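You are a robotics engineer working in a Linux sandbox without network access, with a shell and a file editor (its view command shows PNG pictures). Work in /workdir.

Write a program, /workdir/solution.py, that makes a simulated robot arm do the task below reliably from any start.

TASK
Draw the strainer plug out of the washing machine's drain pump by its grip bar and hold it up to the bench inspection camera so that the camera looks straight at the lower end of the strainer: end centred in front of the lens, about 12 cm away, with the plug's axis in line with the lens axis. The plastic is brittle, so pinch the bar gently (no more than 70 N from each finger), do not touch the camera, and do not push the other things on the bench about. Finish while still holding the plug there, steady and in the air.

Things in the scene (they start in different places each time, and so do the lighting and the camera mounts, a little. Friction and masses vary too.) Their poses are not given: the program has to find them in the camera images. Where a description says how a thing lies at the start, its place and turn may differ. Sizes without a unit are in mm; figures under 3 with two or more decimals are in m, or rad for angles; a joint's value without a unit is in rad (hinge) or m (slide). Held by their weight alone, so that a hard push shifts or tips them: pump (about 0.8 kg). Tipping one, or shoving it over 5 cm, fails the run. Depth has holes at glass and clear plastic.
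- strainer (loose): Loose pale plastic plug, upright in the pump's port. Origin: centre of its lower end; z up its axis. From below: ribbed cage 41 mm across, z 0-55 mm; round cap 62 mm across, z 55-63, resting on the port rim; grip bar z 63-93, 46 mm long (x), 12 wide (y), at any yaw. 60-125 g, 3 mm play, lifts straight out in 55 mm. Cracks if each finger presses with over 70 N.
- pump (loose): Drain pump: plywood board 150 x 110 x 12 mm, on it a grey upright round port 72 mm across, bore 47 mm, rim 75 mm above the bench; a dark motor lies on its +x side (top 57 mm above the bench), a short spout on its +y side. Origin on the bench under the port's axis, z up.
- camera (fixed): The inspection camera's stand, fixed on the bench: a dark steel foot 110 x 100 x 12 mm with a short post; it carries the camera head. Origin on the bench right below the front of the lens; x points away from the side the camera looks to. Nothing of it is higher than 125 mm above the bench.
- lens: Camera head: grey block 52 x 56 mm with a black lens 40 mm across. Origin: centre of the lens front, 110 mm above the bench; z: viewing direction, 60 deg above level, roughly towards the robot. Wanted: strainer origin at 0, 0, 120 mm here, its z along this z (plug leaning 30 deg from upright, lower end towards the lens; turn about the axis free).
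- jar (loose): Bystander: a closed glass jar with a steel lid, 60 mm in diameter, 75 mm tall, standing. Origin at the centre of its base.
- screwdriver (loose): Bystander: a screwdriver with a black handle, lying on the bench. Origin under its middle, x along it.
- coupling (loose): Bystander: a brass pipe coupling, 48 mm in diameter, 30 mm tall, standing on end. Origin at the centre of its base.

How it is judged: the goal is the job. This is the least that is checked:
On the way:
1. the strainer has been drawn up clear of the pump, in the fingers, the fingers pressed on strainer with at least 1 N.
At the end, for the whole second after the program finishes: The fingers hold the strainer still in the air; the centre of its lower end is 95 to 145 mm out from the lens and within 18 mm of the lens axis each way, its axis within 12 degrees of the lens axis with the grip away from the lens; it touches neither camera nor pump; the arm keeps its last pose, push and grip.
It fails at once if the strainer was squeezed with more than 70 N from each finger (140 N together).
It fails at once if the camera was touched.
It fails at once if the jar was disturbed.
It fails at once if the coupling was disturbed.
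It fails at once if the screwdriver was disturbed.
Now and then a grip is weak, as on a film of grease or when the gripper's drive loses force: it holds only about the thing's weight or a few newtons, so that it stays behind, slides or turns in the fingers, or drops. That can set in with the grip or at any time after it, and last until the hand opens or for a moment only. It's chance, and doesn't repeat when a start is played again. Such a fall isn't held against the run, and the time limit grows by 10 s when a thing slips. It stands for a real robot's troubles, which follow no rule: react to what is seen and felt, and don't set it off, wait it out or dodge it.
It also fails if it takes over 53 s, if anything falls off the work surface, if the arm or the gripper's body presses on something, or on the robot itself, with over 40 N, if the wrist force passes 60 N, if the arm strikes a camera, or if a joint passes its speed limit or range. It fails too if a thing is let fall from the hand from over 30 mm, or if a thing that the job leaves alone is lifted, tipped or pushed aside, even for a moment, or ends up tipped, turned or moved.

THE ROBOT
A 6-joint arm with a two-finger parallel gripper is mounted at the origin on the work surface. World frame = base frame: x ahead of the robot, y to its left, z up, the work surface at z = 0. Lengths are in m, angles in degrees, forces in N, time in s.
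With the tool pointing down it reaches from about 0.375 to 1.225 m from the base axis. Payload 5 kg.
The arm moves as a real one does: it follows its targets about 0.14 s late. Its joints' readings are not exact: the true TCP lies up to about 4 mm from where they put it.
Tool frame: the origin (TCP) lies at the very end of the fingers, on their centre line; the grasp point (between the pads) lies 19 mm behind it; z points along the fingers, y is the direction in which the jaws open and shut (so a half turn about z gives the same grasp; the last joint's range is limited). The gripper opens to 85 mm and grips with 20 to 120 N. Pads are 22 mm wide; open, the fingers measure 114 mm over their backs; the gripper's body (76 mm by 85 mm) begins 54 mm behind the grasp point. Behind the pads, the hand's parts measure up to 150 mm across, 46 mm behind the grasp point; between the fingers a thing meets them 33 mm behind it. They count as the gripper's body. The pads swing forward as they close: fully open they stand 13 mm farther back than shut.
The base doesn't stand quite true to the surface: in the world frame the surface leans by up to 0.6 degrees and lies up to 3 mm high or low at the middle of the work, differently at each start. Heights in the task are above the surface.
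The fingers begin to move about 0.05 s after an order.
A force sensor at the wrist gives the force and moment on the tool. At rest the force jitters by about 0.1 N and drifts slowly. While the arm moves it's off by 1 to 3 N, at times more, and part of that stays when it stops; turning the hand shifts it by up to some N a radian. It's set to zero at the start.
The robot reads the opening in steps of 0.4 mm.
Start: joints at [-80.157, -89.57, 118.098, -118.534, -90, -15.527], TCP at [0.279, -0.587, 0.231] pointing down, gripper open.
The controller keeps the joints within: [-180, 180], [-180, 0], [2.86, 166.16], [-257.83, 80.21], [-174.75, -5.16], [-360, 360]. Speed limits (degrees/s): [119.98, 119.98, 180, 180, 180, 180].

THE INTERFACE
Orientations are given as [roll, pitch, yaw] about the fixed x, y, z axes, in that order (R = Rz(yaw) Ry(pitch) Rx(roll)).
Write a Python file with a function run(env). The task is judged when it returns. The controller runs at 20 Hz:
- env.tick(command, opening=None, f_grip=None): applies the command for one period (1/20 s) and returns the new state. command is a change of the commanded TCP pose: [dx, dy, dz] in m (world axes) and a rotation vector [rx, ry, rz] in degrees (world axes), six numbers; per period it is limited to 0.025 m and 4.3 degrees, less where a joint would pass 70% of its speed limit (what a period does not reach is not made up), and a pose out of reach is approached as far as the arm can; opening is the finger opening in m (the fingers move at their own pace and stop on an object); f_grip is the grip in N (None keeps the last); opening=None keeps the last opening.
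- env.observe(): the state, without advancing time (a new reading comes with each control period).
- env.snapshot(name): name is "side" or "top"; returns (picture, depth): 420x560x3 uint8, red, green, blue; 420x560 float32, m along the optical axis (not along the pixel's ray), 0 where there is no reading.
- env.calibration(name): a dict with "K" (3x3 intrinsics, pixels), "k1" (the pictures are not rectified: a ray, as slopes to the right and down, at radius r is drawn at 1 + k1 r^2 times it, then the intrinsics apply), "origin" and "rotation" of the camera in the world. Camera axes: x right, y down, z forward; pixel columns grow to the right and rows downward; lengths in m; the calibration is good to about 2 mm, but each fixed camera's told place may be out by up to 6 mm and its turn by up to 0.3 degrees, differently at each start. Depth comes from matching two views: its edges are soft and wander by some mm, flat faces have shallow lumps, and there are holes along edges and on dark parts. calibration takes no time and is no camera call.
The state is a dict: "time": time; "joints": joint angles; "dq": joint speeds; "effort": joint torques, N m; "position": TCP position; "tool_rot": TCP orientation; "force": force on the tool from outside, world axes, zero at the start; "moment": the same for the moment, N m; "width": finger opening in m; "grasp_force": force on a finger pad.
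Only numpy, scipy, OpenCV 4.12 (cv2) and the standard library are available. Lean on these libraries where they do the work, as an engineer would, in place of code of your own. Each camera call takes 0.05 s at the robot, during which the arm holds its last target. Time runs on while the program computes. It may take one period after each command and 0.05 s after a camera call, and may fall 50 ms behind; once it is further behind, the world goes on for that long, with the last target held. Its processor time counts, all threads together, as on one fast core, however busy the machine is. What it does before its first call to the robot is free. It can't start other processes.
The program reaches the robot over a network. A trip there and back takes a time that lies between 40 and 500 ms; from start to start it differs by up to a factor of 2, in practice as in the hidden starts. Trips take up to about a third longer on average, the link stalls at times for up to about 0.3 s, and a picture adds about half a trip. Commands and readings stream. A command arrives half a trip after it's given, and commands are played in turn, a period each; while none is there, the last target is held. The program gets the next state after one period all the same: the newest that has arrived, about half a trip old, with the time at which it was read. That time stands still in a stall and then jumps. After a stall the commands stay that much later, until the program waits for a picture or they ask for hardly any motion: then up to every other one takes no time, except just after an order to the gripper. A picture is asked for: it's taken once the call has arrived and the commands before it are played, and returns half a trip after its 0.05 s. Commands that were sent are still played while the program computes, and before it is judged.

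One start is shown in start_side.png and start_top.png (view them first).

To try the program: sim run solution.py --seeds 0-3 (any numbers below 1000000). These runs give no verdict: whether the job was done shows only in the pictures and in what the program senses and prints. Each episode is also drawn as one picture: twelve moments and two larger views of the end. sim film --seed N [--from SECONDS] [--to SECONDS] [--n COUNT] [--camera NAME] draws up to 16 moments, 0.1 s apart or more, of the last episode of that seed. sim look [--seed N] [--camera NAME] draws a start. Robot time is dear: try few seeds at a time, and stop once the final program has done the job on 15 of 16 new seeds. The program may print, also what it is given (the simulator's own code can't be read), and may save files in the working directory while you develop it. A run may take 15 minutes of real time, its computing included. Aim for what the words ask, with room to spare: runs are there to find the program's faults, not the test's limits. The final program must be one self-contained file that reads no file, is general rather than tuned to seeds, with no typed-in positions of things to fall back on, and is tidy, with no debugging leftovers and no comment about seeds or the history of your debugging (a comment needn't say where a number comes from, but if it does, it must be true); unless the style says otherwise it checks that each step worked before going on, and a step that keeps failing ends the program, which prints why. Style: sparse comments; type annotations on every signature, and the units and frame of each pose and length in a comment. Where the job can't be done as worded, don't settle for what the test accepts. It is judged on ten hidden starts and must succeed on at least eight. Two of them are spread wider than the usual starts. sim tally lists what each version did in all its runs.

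View /workdir/start_side.png

View /workdir/start_top.png

```bash
cd /workdir; ls -la; sim --help; sim run --help; sim look --help; sim film --help; nproc; python3 -c "import matplotlib; print('mpl')"
```

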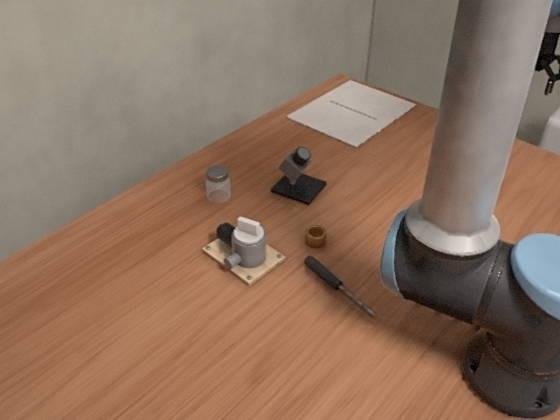

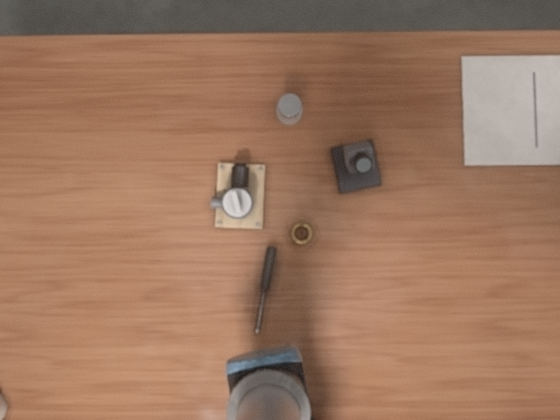

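```text
total 576
drwxr-xr-x  3 agent agent   4096 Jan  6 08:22 .
drwxr-xr-x 23 root  root    4096 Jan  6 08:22 ..
drwxr-xr-x  2 agent agent   4096 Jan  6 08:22 pics
-rw-r--r--  1 agent agent 301027 Jan  1  1970 start_side.png
-rw-r--r--  1 agent agent 272574 Jan  1  1970 start_top.png
usage: sim [-h] {run,look,film,tally} ...

positional arguments:
  {run,look,film,tally}

options:
  -h, --help            show this help message and exit
usage: sim run [-h] [--seeds SEEDS] [--film] program

positional arguments:
  program

options:
  -h, --help     show this help message and exit
  --seeds SEEDS
  --film
usage: sim look [-h] [--seed SEED] [--camera CAMERA]

options:
  -h, --help       show this help message and exit
  --seed SEED
  --camera CAMERA
usage: sim film [-h] [--seed SEED] [--from START] [--to STOP] [--n N]
                [--camera CAMERA]

options:
  -h, --help       show this help message and exit
  --seed SEED
  --from START
  --to STOP
  --n N
  --camera CAMERA
4
Traceback (most recent call last):
  File "<string>", line 1, in <module>
    import matplotlib; print('mpl')
    ^^^^^^^^^^^^^^^^^
ModuleNotFoundError: No module named 'matplotlib'
```

```bash
cd /workdir; mkdir -p data; cat > grab.py <<'E'
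import numpy as np, pickle, time
def run(env):
    d={'state':env.observe()}
    for n in('top','side'):
        d[n+'_cal']=env.calibration(n)
        d[n]=[env.snapshot(n) for _ in range(3)]
    print(d['state'],env.observe()['time'],d['top_cal'],d['side_cal'])
    pickle.dump(d,open('data/g_%d.pkl'%int(time.time()*1000),'wb'))
E
sim run grab.py --seeds 0-5; ls -la data pics; sim tally
```

```text
seed 0: ran (3.42 s)
  peaks (forces smoothed over 0.04 s; joint_speed as a share of its limit): {'wrist_N': 0.03, 'joint_speed': 0.0}
  printed:
    {'time': 0.0, 'joints': array([ -80.15685804,  -89.57051318,  118.09817339, -118.53349417,
            -90.00019122,  -15.52731394]), 'dq': array([ 0.01474216, -0.0174553 , -0.08510349,  0.01075612, -0.12143234,
            0.01103703]), 'effort': array([-1.82582790e-01, -4.14657494e+01, -4.16347400e+01, -4.16704355e+00,
           -5.73587670e-03,  1.30975691e-02]), 'position': array([ 0.27850412, -0.58733266,  0.23134513]), 'tool_rot': array([ 1.79998254e+02, -5.56983882e-03, -6.46295440e+01]), 'force': array([0., 0., 0.]), 'moment': array([-4.03193352e-05, -5.67305928e-04,  3.43169256e-04]), 'grasp_force': 0.0, 'width': 0.085306} 2.0333 {'K': array([[524.50102326,   0.        , 280.40008647],
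           [  0.        , 524.50102326, 206.17554581],
           [  0.        ,   0.        ,   1.        ]]), 'k1': -0.009919136774654941, 'origin': array([ 0.48113439, -0.01632552,  1.23146492]), 'rotation': array([-176.31508376,    0.19394968,  -90.42145579])} {'K': array([[559.13007029,   0.        , 285.97566454],
           [  0.        , 559.13007029, 205.59552774],
           [  0.        ,   0.        ,   1.        ]]), 'k1': -0.10121138622651474, 'origin': array([-0.05153458,  0.69628562,  0.83755986]), 'rotation': array([-128.78509927,   -0.59317081, -138.96513046])}
seed 1: ran (2.87 s)
  peaks (forces smoothed over 0.04 s; joint_speed as a share of its limit): {'wrist_N': 0.03, 'joint_speed': 0.0}
  printed:
    {'time': 0.0, 'joints': array([ -80.15678467,  -89.57044657,  118.09806209, -118.53356162,
            -90.00017905,  -15.52712092]), 'dq': array([-0.00114285,  0.01092878, -0.03622535, -0.02558106,  0.05579618,
            0.0414027 ]), 'effort': array([ 3.59680458e-01, -4.18564734e+01, -4.15135624e+01, -4.15263861e+00,
            4.87706313e-02,  3.05125075e-02]), 'position': array([ 0.27850519, -0.58733376,  0.23134575]), 'tool_rot': array([ 1.79998236e+02, -5.68115356e-03, -6.46296637e+01]), 'force': array([0., 0., 0.]), 'moment': array([0.0065754 , 0.00438335, 0.00247768]), 'grasp_force': 0.0, 'width': 0.085306} 1.4667 {'K': array([[524.50102326,   0.        , 280.40008647],
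           [  0.        , 524.50102326, 206.17554581],
           [  0.        ,   0.        ,   1.        ]]), 'k1': -0.009919136774654941, 'origin': array([0.47288838, 0.00146864, 1.25108007]), 'rotation': array([-1.76263423e+02,  1.82243664e-02, -9.11742228e+01])} {'K': array([[559.13007029,   0.        , 285.97566454],
           [  0.        , 559.13007029, 205.59552774],
           [  0.        ,   0.        ,   1.        ]]), 'k1': -0.10121138622651474, 'origin': array([-0.04544159,  0.71606912,  0.85078806]), 'rotation': array([-129.21860622,    0.57425269, -140.61298687])}
seed 2: ran (3.14 s)
  peaks (forces smoothed over 0.04 s; joint_speed as a share of its limit): {'wrist_N': 0.03, 'joint_speed': 0.0}
  printed:
    {'time': 0.0, 'joints': array([ -80.15668202,  -89.57044065,  118.0981131 , -118.5334926 ,
            -90.00025355,  -15.52705156]), 'dq': array([-0.00658387, -0.02113418,  0.01672337,  0.03452859,  0.02864059,
           -0.03177242]), 'effort': array([-3.08997161e-01, -4.14599836e+01, -4.16578273e+01, -4.16959684e+00,
           -7.39980374e-03, -2.34758318e-02]), 'position': array([ 0.27850573, -0.5873325 ,  0.23134498]), 'tool_rot': array([ 1.79998198e+02, -5.53986789e-03, -6.46296304e+01]), 'force': array([0., 0., 0.]), 'moment': array([-0.00010094,  0.00095526,  0.00072036]), 'grasp_force': 0.0, 'width': 0.085306} 1.7583 {'K': array([[524.50102326,   0.        , 280.40008647],
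           [  0.        , 524.50102326, 206.17554581],
           [  0.        ,   0.        ,   1.        ]]), 'k1': -0.009919136774654941, 'origin': array([0.47158252, 0.00853554, 1.25680446]), 'rotation': array([-175.94826856,   -1.07940237,  -89.30439184])} {'K': array([[559.13007029,   0.        , 285.97566454],
           [  0.        , 559.13007029, 205.59552774],
           [  0.        ,   0.        ,   1.        ]]), 'k1': -0.10121138622651474, 'origin': array([-0.05694341,  0.71264245,  0.87189536]), 'rotation': array([-1.29129656e+02,  1.25570793e-01, -1.39615401e+02])}
seed 3: ran (2.67 s)
  peaks (forces smoothed over 0.04 s; joint_speed as a share of its limit): {'wrist_N': 0.03, 'joint_speed': 0.0}
  printed:
    {'time': 0.0, 'joints': array([ -80.15674876,  -89.57045622,  118.09803631, -118.53350097,
            -90.0000753 ,  -15.52716717]), 'dq': array([-0.02949534,  0.01718123,  0.03604767, -0.00917186,  0.00331576,
           -0.03717101]), 'effort': array([-4.62177132e-01, -4.19092932e+01, -4.15453957e+01, -4.12203971e+00,
           -6.93943782e-03, -4.67795234e-03]), 'position': array([ 0.27850607, -0.58733344,  0.231346  ]), 'tool_rot': array([ 1.79998342e+02, -5.68463740e-03, -6.46295815e+01]), 'force': array([0., 0., 0.]), 'moment': array([-0.00517645,  0.00081077,  0.00394614]), 'grasp_force': 0.0, 'width': 0.085306} 1.3083 {'K': array([[524.50102326,   0.        , 280.40008647],
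           [  0.        , 524.50102326, 206.17554581],
           [  0.        ,   0.        ,   1.        ]]), 'k1': -0.009919136774654941, 'origin': array([ 0.47542261, -0.00235288,  1.25312083]), 'rotation': array([-177.1415848 ,    0.67581338,  -88.65207461])} {'K': array([[559.13007029,   0.        , 285.97566454],
           [  0.        , 559.13007029, 205.59552774],
           [  0.        ,   0.        ,   1.        ]]), 'k1': -0.10121138622651474, 'origin': array([-0.0803542 ,  0.72240659,  0.82512761]), 'rotation': array([-1.26719187e+02, -6.01297021e-02, -1.39981080e+02])}
seed 4: ran (2.69 s)
  peaks (forces smoothed over 0.04 s; joint_speed as a share of its limit): {'wrist_N': 0.03, 'joint_speed': 0.0}
  printed:
    {'time': 0.0, 'joints': array([ -80.15675954,  -89.5704418 ,  118.09809341, -118.53344386,
            -90.00015431,  -15.52715145]), 'dq': array([-0.00953522,  0.0107803 , -0.01405546, -0.01735519, -0.0858128 ,
            0.01186453]), 'effort': array([ 3.09924245e-01, -4.20312622e+01, -4.15036212e+01, -4.14204779e+00,
           -1.80148173e-02, -1.79215637e-02]), 'position': array([ 0.27850542, -0.58733273,  0.23134511]), 'tool_rot': array([ 1.79998301e+02, -5.53955188e-03, -6.46296080e+01]), 'force': array([0., 0., 0.]), 'moment': array([ 0.00091826, -0.00171745,  0.00803684]), 'grasp_force': 0.0, 'width': 0.085306} 1.275 {'K': array([[524.50102326,   0.        , 280.40008647],
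           [  0.        , 524.50102326, 206.17554581],
           [  0.        ,   0.        ,   1.        ]]), 'k1': -0.009919136774654941, 'origin': array([ 0.47244191, -0.00933264,  1.25508902]), 'rotation': array([-175.77338856,    0.89367384,  -89.24204796])} {'K': array([[559.13007029,   0.        , 285.97566454],
           [  0.        , 559.13007029, 205.59552774],
           [  0.        ,   0.        ,   1.        ]]), 'k1': -0.10121138622651474, 'origin': array([-0.03209601,  0.68885954,  0.86588634]), 'rotation': array([-130.26513354,   -0.60514051, -141.08487561])}
seed 5: ran (2.9 s)
  peaks (forces smoothed over 0.04 s; joint_speed as a share of its limit): {'wrist_N': 0.03, 'joint_speed': 0.0}
  printed:
    {'time': 0.0, 'joints': array([ -80.15674433,  -89.5705214 ,  118.09807337, -118.53361273,
            -90.00014343,  -15.52725621]), 'dq': array([ 0.01097432,  0.04484843, -0.00649379, -0.06341127, -0.01297604,
            0.0012987 ]), 'effort': array([-3.05181753e-01, -4.13995197e+01, -4.17415758e+01, -4.14567037e+00,
           -4.18555902e-02,  1.52643969e-02]), 'position': array([ 0.2785058 , -0.58733362,  0.23134655]), 'tool_rot': array([ 1.79998239e+02, -5.80115374e-03, -6.46294880e+01]), 'force': array([0., 0., 0.]), 'moment': array([-0.00773458, -0.00272034, -0.00065987]), 'grasp_force': 0.0, 'width': 0.085306} 1.525 {'K': array([[524.50102326,   0.        , 280.40008647],
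           [  0.        , 524.50102326, 206.17554581],
           [  0.        ,   0.        ,   1.        ]]), 'k1': -0.009919136774654941, 'origin': array([0.47452553, 0.00137299, 1.23952232]), 'rotation': array([-176.64030852,   -0.50854403,  -90.92475039])} {'K': array([[559.13007029,   0.        , 285.97566454],
           [  0.        , 559.13007029, 205.59552774],
           [  0.        ,   0.        ,   1.        ]]), 'k1': -0.10121138622651474, 'origin': array([-0.06998341,  0.70572295,  0.85571849]), 'rotation': array([-128.33971245,    1.61729954, -140.44107074])}
6 run
data:
total 57920
drwxr-xr-x 2 agent agent    4096 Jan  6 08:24 .
drwxr-xr-x 4 agent agent    4096 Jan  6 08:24 ..
-rw-r--r-- 1 agent agent 9880277 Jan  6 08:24 g_1799223871614.pkl
-rw-r--r-- 1 agent agent 9880277 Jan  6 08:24 g_1799223871933.pkl
-rw-r--r-- 1 agent agent 9880277 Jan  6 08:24 g_1799223871950.pkl
-rw-r--r-- 1 agent agent 9880277 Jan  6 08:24 g_1799223872075.pkl
-rw-r--r-- 1 agent agent 9880277 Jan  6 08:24 g_1799223875422.pkl
-rw-r--r-- 1 agent agent 9880277 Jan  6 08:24 g_1799223875687.pkl

pics:
total 8
drwxr-xr-x 2 agent agent 4096 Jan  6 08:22 .
drwxr-xr-x 4 agent agent 4096 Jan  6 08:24 ..
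version 1, grab.py: 6 runs, on seeds 0-5; peak wrist force 0 N, highest fall 0 mm, largest shift of a thing to be left alone 0 mm
The program as it stands hasn't run.
```

```bash
cd /workdir; cat > view.py <<'E'
import numpy as np,pickle,glob,cv2
from scipy.spatial.transform import Rotation as Ro
def cloud(cal,dep):
    K=cal['K'];v,u=np.indices(dep.shape)
    d=np.stack([(u-K[0,2])/K[0,0],(v-K[1,2])/K[1,1]],-1);r=d.copy()
    for _ in range(8): r=d/(1+cal['k1']*(r**2).sum(-1,keepdims=True))
    P=np.concatenate([r,np.ones(dep.shape+(1,))],-1)*dep[...,None]
    return P@Ro.from_euler('xyz',cal['rotation'],degrees=True).as_matrix().T+cal['origin']
if __name__=='__main__':
  fs=sorted(glob.glob('data/g_*'))
  for n in('top','side'):
    rows=[]
    for f in fs:
        d=pickle.load(open(f,'rb'))
        im,dep=d[n][0];P=cloud(d[n+'_cal'],dep)
        h=cv2.applyColorMap(np.clip((P[...,2]+.01)/.14*255,0,255).astype('u1'),cv2.COLORMAP_TURBO);h[dep==0]=0
        s=np.s_[50:340,130:450]
        rows.append(np.vstack([im[s][...,::-1],h[s]]))
        print(n,np.nanstd(np.where(dep>0,dep-d[n][1][1],np.nan)[200:300,50:150]))
    cv2.imwrite(f'pics/{n}.png',cv2.resize(np.vstack([np.hstack(rows[:3]),np.hstack(rows[3:6])]),None,fx=1.6,fy=1.6))
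E
python3 view.py
```

View /workdir/pics/top.png

View /workdir/pics/side.png

```text
top 0.08048865
top 0.09352441
top 0.07609353
top 0.079427265
top 0.07484009
top 0.06541534
side 0.16967465
side 0.2018263
side 0.18575162
side 0.14958215
side 0.18167229
side 0.2279123
```

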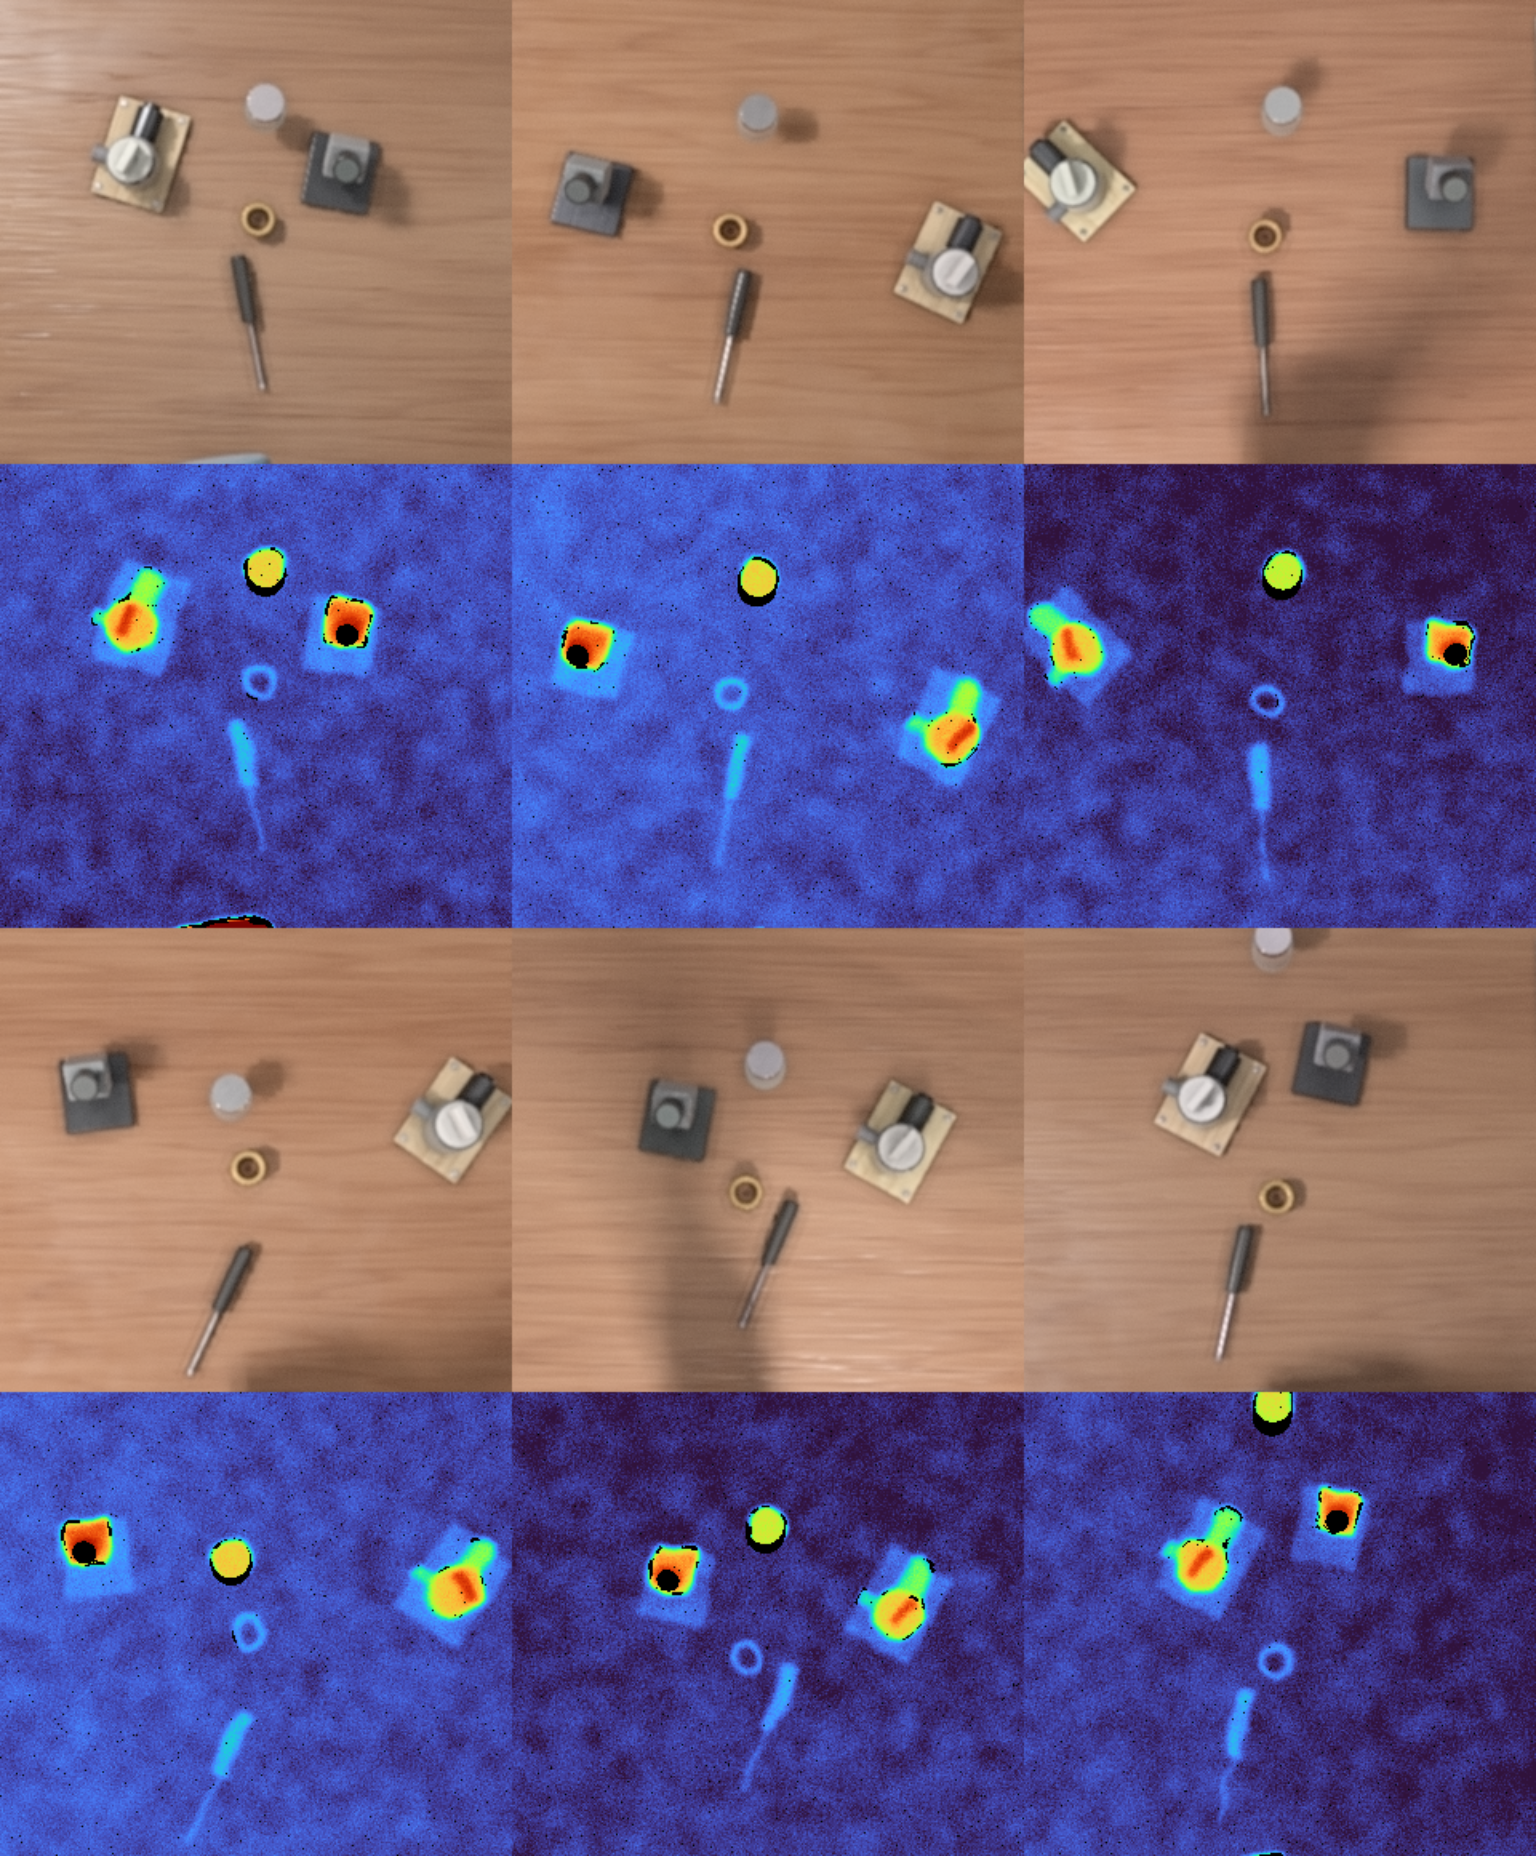

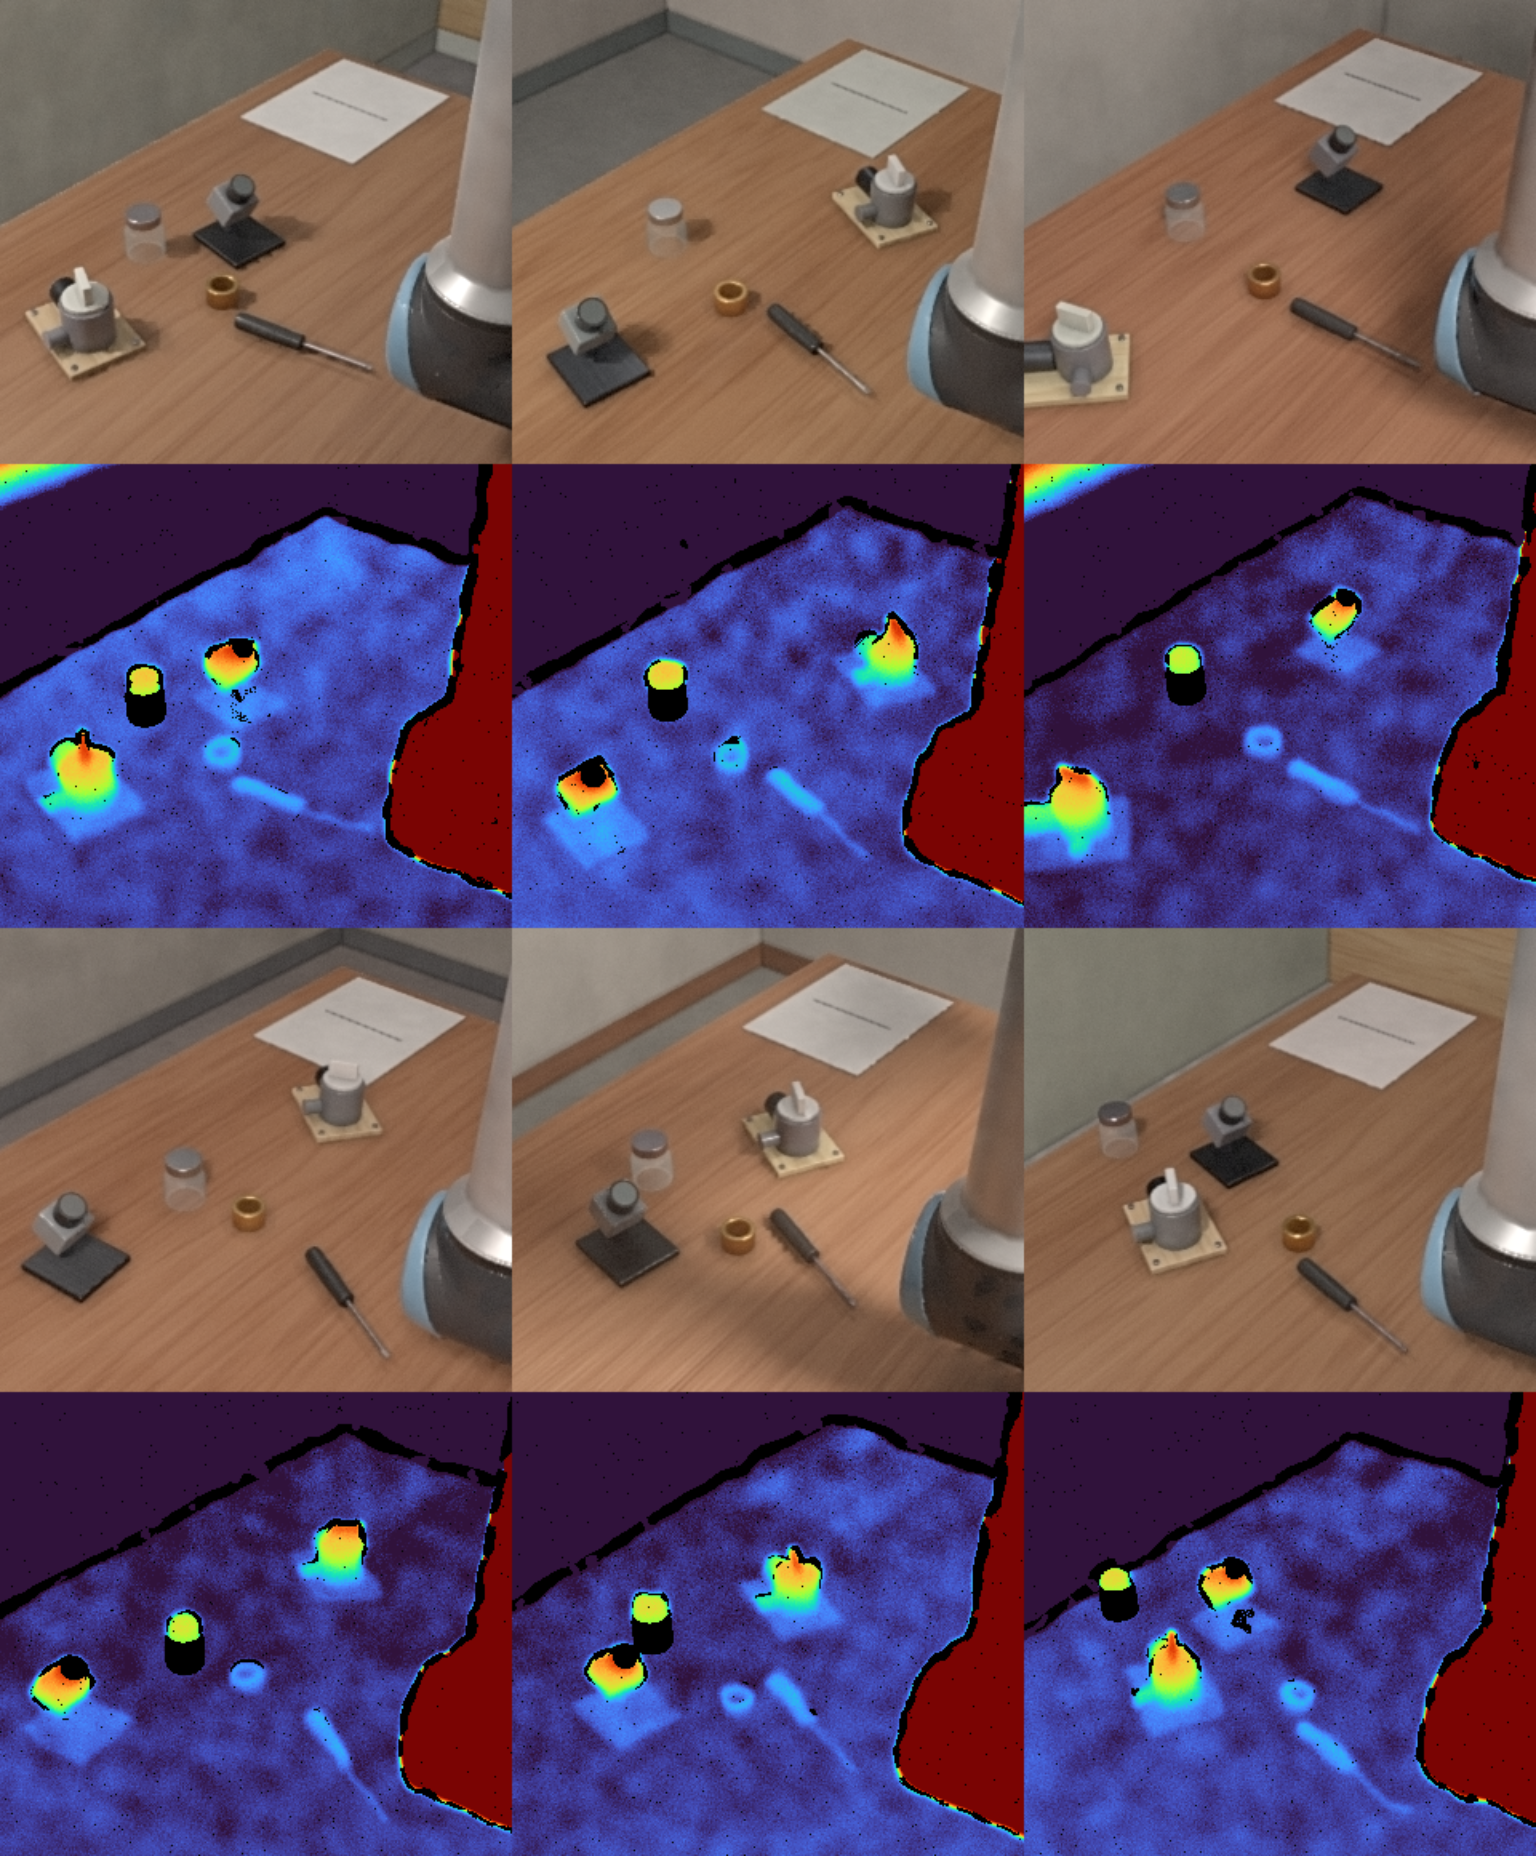

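```bash
cd /workdir; cat > view2.py <<'E'
from view import *
from scipy import ndimage as ni
def proj(cal,P):
    q=(P-cal['origin'])@Ro.from_euler('xyz',cal['rotation'],degrees=True).as_matrix()
    r=q[...,:2]/q[...,2:];r=r*(1+cal['k1']*(r**2).sum(-1,keepdims=True));K=cal['K']
    return r*K[0,0]+K[:2,2]
if __name__=='__main__':
  out={0:[],1:[]}
  for f in sorted(glob.glob('data/g_*')):
    d=pickle.load(open(f,'rb'))
    im,dep=d['top'][0];P=cloud(d['top_cal'],dep)
    m=(dep>0)&(P[...,2]>.07)&(P[...,2]<.13)&(P[...,0]>.35)&(abs(P[...,1])<.5)&(P[...,0]<1)
    l,n=ni.label(m);c=[]
    for i in range(1,n+1):
        if (l==i).sum()>150 and P[l==i][:,2].max()>.09: c.append((im[l==i].mean(),P[l==i].mean(0)))
    c.sort(key=lambda a:-a[0]);print(c)
    for k in(0,1):
        col=[]
        for n in('top','side'):
            u,v=proj(d[n+'_cal'],c[-k][1]-[0,0,.02*k]).astype(int);r=26+k*14
            s=np.s_[v-r:v+r,u-r:u+r]
            im=np.mean([a[0] for a in d[n]],0).astype('u1');dep=d[n][0][1];P=cloud(d[n+'_cal'],dep)
            h=cv2.applyColorMap(np.clip((P[...,2]+.01)/.14*255,0,255).astype('u1'),cv2.COLORMAP_TURBO);h[dep==0]=0
            col+= [cv2.resize(im[s][...,::-1],(320,320),interpolation=cv2.INTER_CUBIC),cv2.resize(h[s],(320,320),interpolation=0)]
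        out[k].append(np.vstack(col))
    a,b=d['top'][0][1],d['top'][1][1];m=(a>0)&(b>0);print(np.median(abs(a-b)[m]), np.std(cv2.blur(np.where(m,a-b,0),(9,9))[200:300,50:150]))
  for k in(0,1):cv2.imwrite(f'pics/z{k}.png',np.hstack(out[k]))
E
python3 view2.py
```

View /workdir/pics/z0.png

View /workdir/pics/z1.png

```text
[(np.float64(180.46218905472637), array([0.65627527, 0.17071577, 0.08731123])), (np.float64(119.16858974358975), array([ 0.66883094, -0.1308898 ,  0.09647315]))]
0.0027231574 0.0013465318
[(np.float64(179.06905116741183), array([ 0.52720311, -0.29288027,  0.08784712])), (np.float64(109.75500345065562), array([0.65261337, 0.21785356, 0.0952775 ]))]
0.0027350783 0.0011925513
[(np.float64(187.3063806380638), array([0.64789026, 0.26526468, 0.08439137])), (np.float64(102.44507042253521), array([ 0.64835969, -0.255902  ,  0.08937308]))]
0.002774477 0.0012629601
[(np.float64(192.6530131826742), array([ 0.62443545, -0.3100747 ,  0.08691342])), (np.float64(122.57475994513031), array([0.6991302 , 0.19470563, 0.09640419]))]
0.0026575327 0.0012393723
[(np.float64(184.1230956733699), array([ 0.60155503, -0.19404546,  0.0831914 ])), (np.float64(98.33797370456303), array([0.66412857, 0.12164997, 0.08940696]))]
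0.002795577 0.0013980985
[(np.float64(193.2729700854701), array([0.65167714, 0.07697445, 0.0850531 ])), (np.float64(101.31366764995083), array([ 0.72886777, -0.11600156,  0.09175531]))]
0.0026913285 0.0011945277
```

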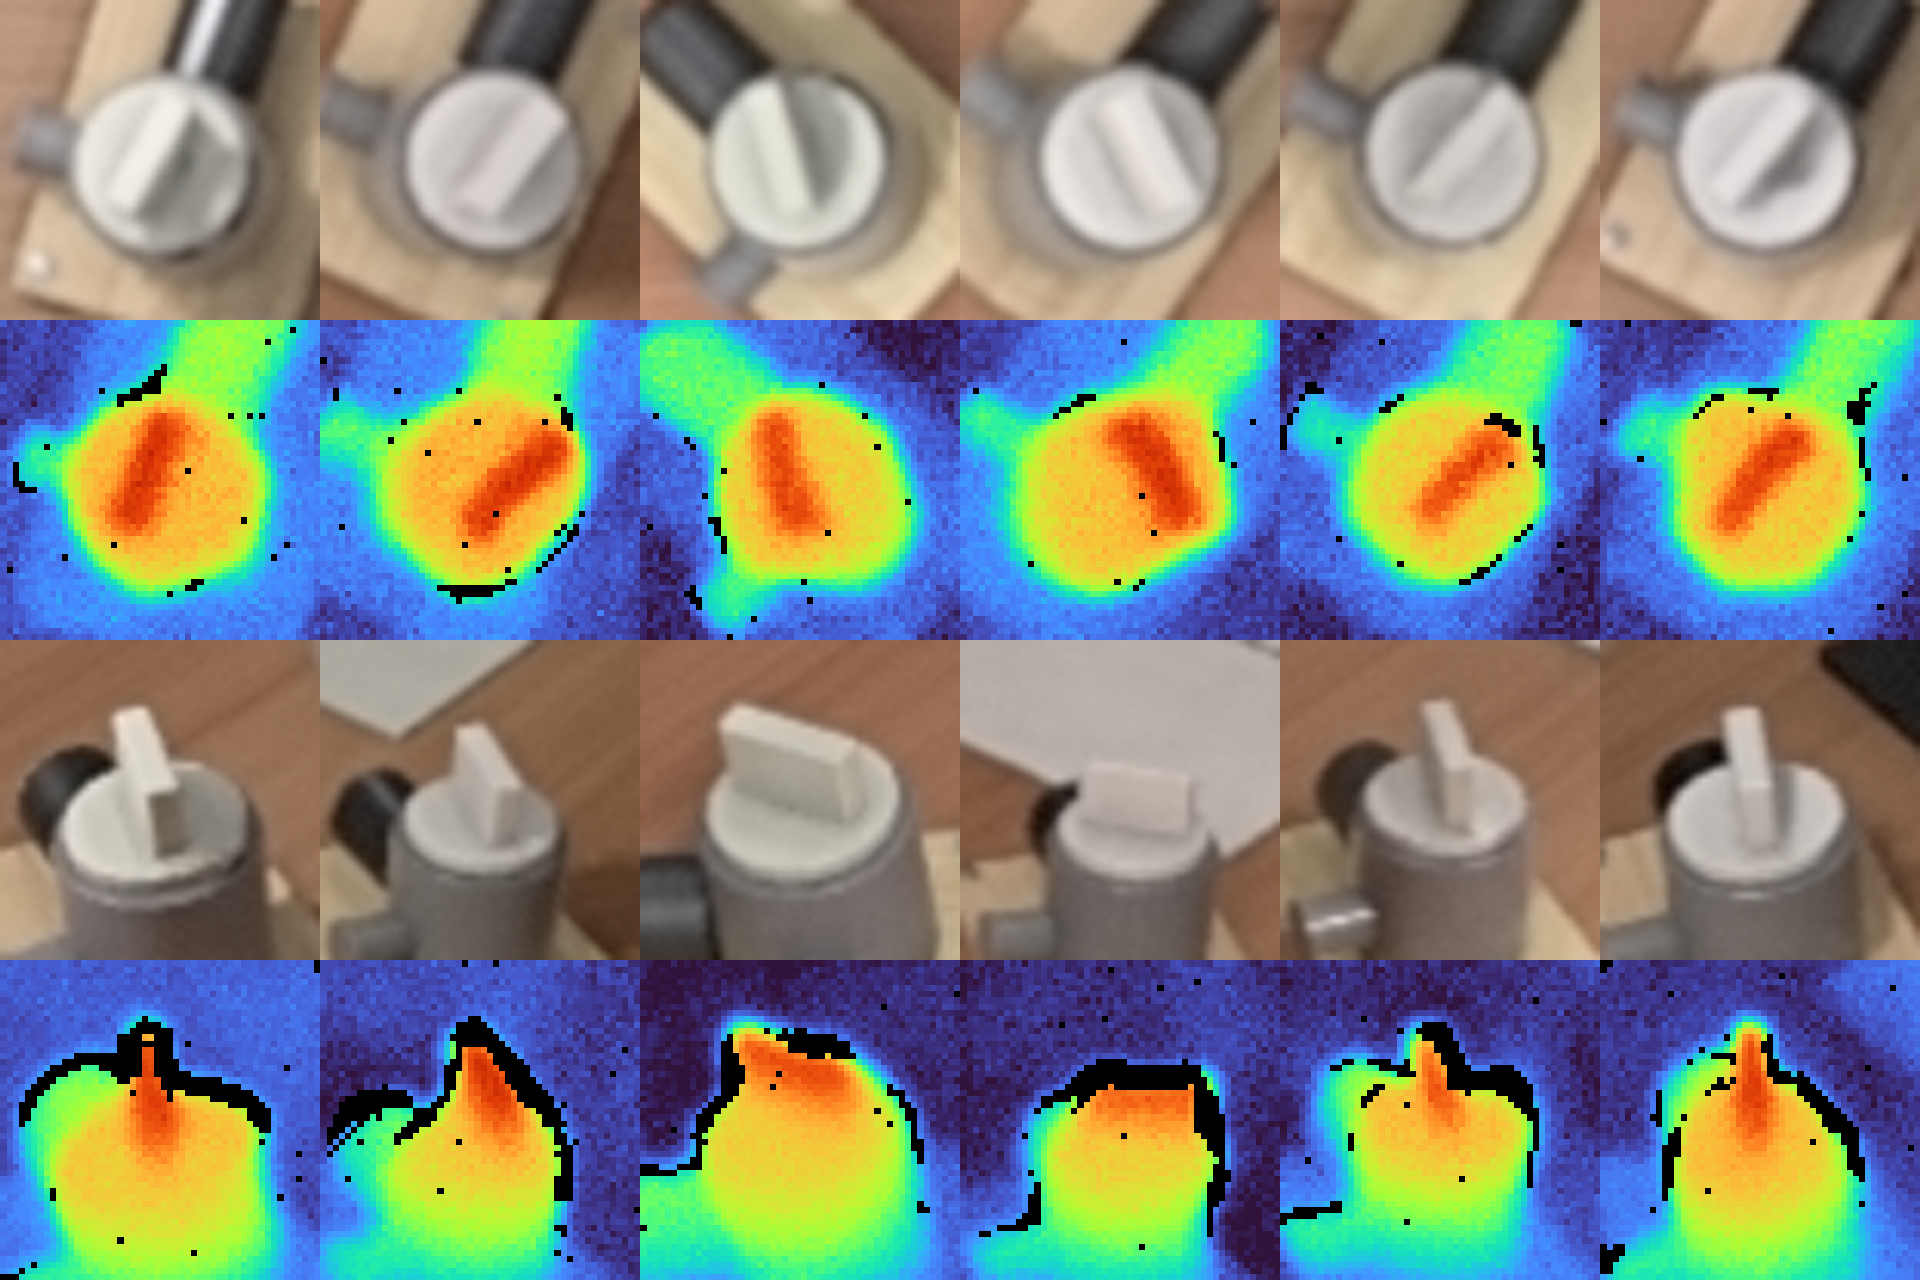

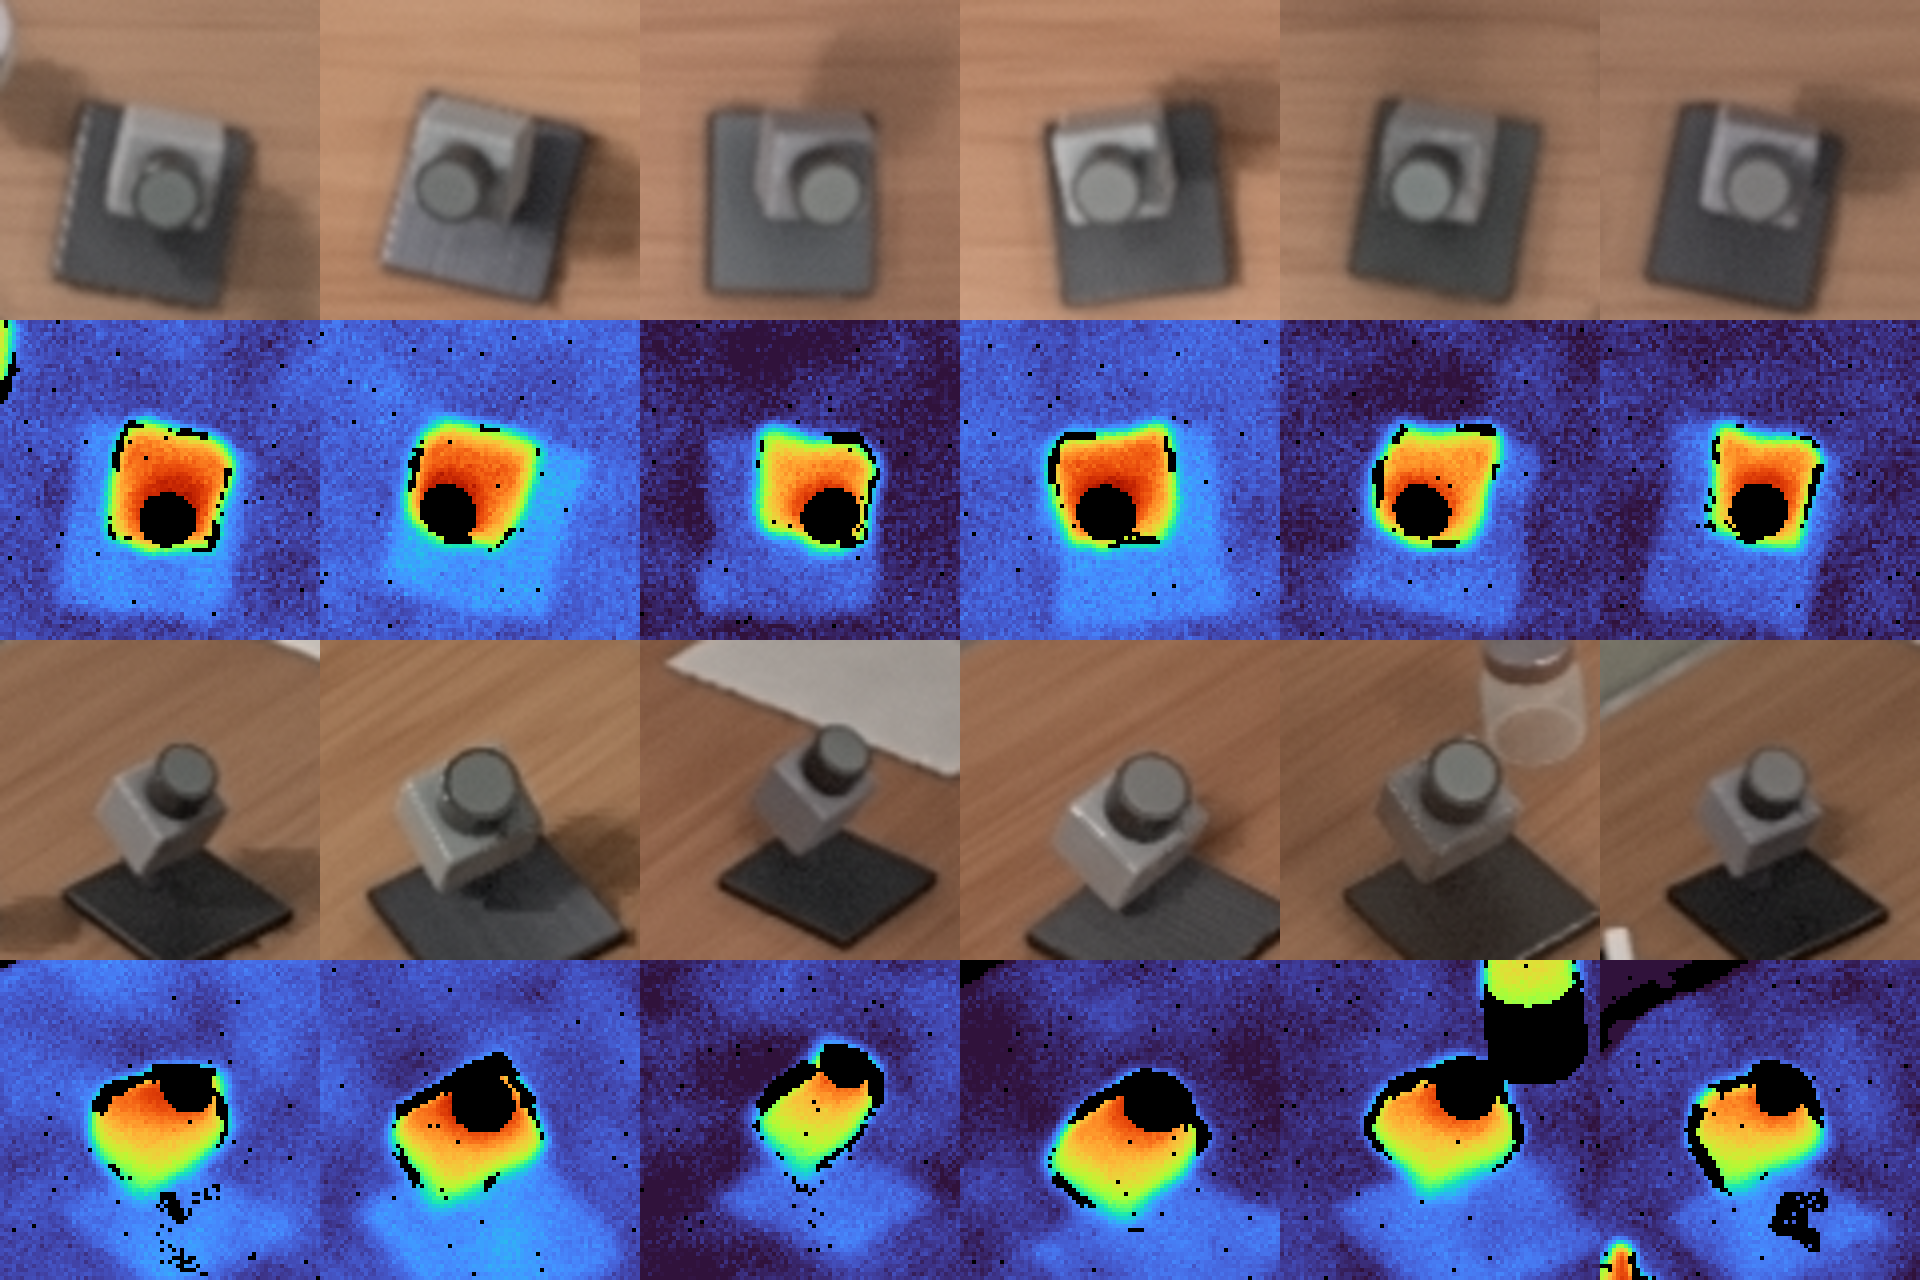

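```bash
cd /workdir; cat > vis.py <<'E'
from __future__ import annotations

from dataclasses import dataclass
from typing import Any, Callable

import cv2
import numpy as np
from scipy import ndimage
from scipy.optimize import least_squares
from scipy.spatial.transform import Rotation

Array = np.ndarray
UP = np.array([0.0, 0.0, 1.0])

def pose(position: Any = (0, 0, 0), rotation: Array | None = None) -> Array:
    T = np.eye(4)
    T[:3, 3] = position
    if rotation is not None:
        T[:3, :3] = rotation
    return T

def turn(rotvec: Any) -> Array:
    return cv2.Rodrigues(np.asarray(rotvec, float))[0]

def apply(T: Array, points: Any) -> Array:
    return np.asarray(points) @ T[:3, :3].T + T[:3, 3]

def unit(v: Array) -> Array:
    return v / np.linalg.norm(v, axis=-1, keepdims=True)

@dataclass
class Box:
    centre: tuple
    size: tuple
    def distance(self, p):
        q = np.abs(p - self.centre) - np.divide(self.size, 2)
        return np.linalg.norm(np.maximum(q, 0), axis=-1) + np.minimum(q.max(-1), 0)
    def edges(self, eye):
        points, tangents = [], []
        for k in range(3):
            n = max(int(self.size[k] / 0.003), 3)
            for a in (-0.5, 0.5):
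                for b in (-0.5, 0.5):
                    line = np.column_stack([(np.arange(n) + 0.5) / n - 0.5, np.full(n, a), np.full(n, b)])
                    points.append(np.roll(line, k, axis=1) * self.size + self.centre)
                    tangents.append(np.tile(np.eye(3)[k], (n, 1)))
        return np.vstack(points), np.vstack(tangents)

@dataclass
class Cylinder:
    radius: float
    low: float
    high: float
    def distance(self, p):
        r = np.hypot(p[..., 0], p[..., 1]) - self.radius
        z = np.abs(p[..., 2] - (self.low + self.high) / 2) - (self.high - self.low) / 2
        return np.hypot(np.maximum(r, 0), np.maximum(z, 0)) + np.minimum(np.maximum(r, z), 0)
    def edges(self, eye):
        a = np.linspace(0, 2 * np.pi, int(2 * np.pi * self.radius / 0.003), endpoint=False)
        ring = np.column_stack([np.cos(a), np.sin(a), 0 * a])
        z = np.arange(self.low + 0.002, self.high, 0.003)[:, None] * UP
        side = unit(np.cross(UP, eye)) * self.radius
        points = [ring * self.radius + self.low * UP, ring * self.radius + self.high * UP, z + side, z - side]
        return np.vstack(points), np.vstack([np.cross(UP, ring)] * 2 + [np.tile(UP, (2 * len(z), 1))])

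class View:
    def __init__(self, picture, depth, cal, mount=None):
        self.K, self.dist = np.asarray(cal["K"], float), np.array([cal["k1"], 0, 0, 0.0])
        self.T = pose(cal["origin"], Rotation.from_euler("xyz", cal["rotation"], degrees=True).as_matrix()) if mount is None else mount
        self.picture, self.depth = picture.astype(np.float32), depth
        v, u = np.indices(depth.shape)
        self.rays = np.dstack([cv2.undistortPoints(np.dstack([u, v]).reshape(-1, 1, 2).astype(np.float32), self.K, self.dist).reshape(*depth.shape, 2), np.ones(depth.shape)])
        self.points = apply(self.T, self.rays * depth[..., None])
    def project(self, p, T=None):
        T = self.T if T is None else T
        q = (p - T[:3, 3]) @ T[:3, :3]
        r = q[..., :2] / q[..., 2:]
        return r * (1 + self.dist[0] * (r ** 2).sum(-1, keepdims=True)) * np.diag(self.K)[:2] + self.K[:2, 2]
E
cat > t1.py <<'E'
from vis import *
import pickle,glob
np.set_printoptions(precision=4,suppress=True)
tiles=[]
for f in sorted(glob.glob('data/g_*')):
    d=pickle.load(open(f,'rb'));L={}
    for n in('top','side'):
        v=View(*d[n][0],d[n+'_cal']);P=v.points
        m=(v.depth>0)&(abs(P[...,2])<.02)&(P[...,0]>.3)&(P[...,0]<.9)&(abs(P[...,1])<.5)
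        p=P[m][::7];A=np.c_[p[:,0]-.6,p[:,1],np.ones(len(p))]
        c=least_squares(lambda c:A@c-p[:,2],np.zeros(3),loss='cauchy',f_scale=.003).x
        print(n,np.degrees(c[:2]),c[2])
        hole=cv2.morphologyEx((v.depth==0).astype('u1'),cv2.MORPH_OPEN,cv2.getStructuringElement(cv2.MORPH_ELLIPSE,(7,7)))
        l,k=ndimage.label(hole)
        for i in range(1,k+1):
            mm=l==i
            if 60<mm.sum()<400:
                r=v.T[:3,:3]@v.rays[mm].mean(0);o=v.T[:3,3];q=o+r*(.11+c[2]-o[2])/r[2]
                ring=ndimage.binary_dilation(mm,iterations=3)&(v.depth>0)
                if .07<np.percentile(P[ring][:,2],75)<.13 and .3<q[0]<1:print('   hole',mm.sum(),q, np.percentile(P[ring][:,2],75))
E
python3 t1.py
```

```text
top [ 0.5491 -0.0405] 0.00015735201248810986
   hole 150 [ 0.6445 -0.1296  0.1102] 0.11458242876264052
side [ 0.6057 -0.2083] 0.0007943793070681046
   hole 132 [ 0.6489 -0.13    0.1108] 0.10126596152845624
top [0.3019 0.3693] 0.003266798216335913
   hole 155 [0.6301 0.2292 0.1133] 0.11275044105308818
side [0.3232 0.4108] 0.00035149568756226044
   hole 251 [0.6379 0.2261 0.1104] 0.10266053960836763
top [-0.609   0.1849] -0.004831054750528017
   hole 157 [ 0.6257 -0.2628  0.1052] 0.10346309014398591
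side [-0.5907 -0.203 ] -0.004985296126429066
   hole 112 [ 0.6347 -0.2791  0.105 ] 0.09312540738685945
top [-0.0181  0.3602] 0.002054373058660806
   hole 163 [0.6767 0.1978 0.1121] 0.1141355994703559
side [-0.2418  0.3768] -0.004406645928507127
   hole 227 [0.6728 0.192  0.1056] 0.09927318154471382
top [-0.3612 -0.0077] -0.0045340014546982705
   hole 142 [0.642  0.1291 0.1055] 0.10372856592236357
side [-0.6078 -0.0826] -0.002611947954177966
top [0.0056 0.5238] -0.0038333127956303855
   hole 161 [ 0.7053 -0.1105  0.1062] 0.1071851088825388
side [0.0803 0.5158] -0.0014528802723659342
   hole 158 [ 0.7093 -0.1124  0.1085] 0.09537375666399076
```

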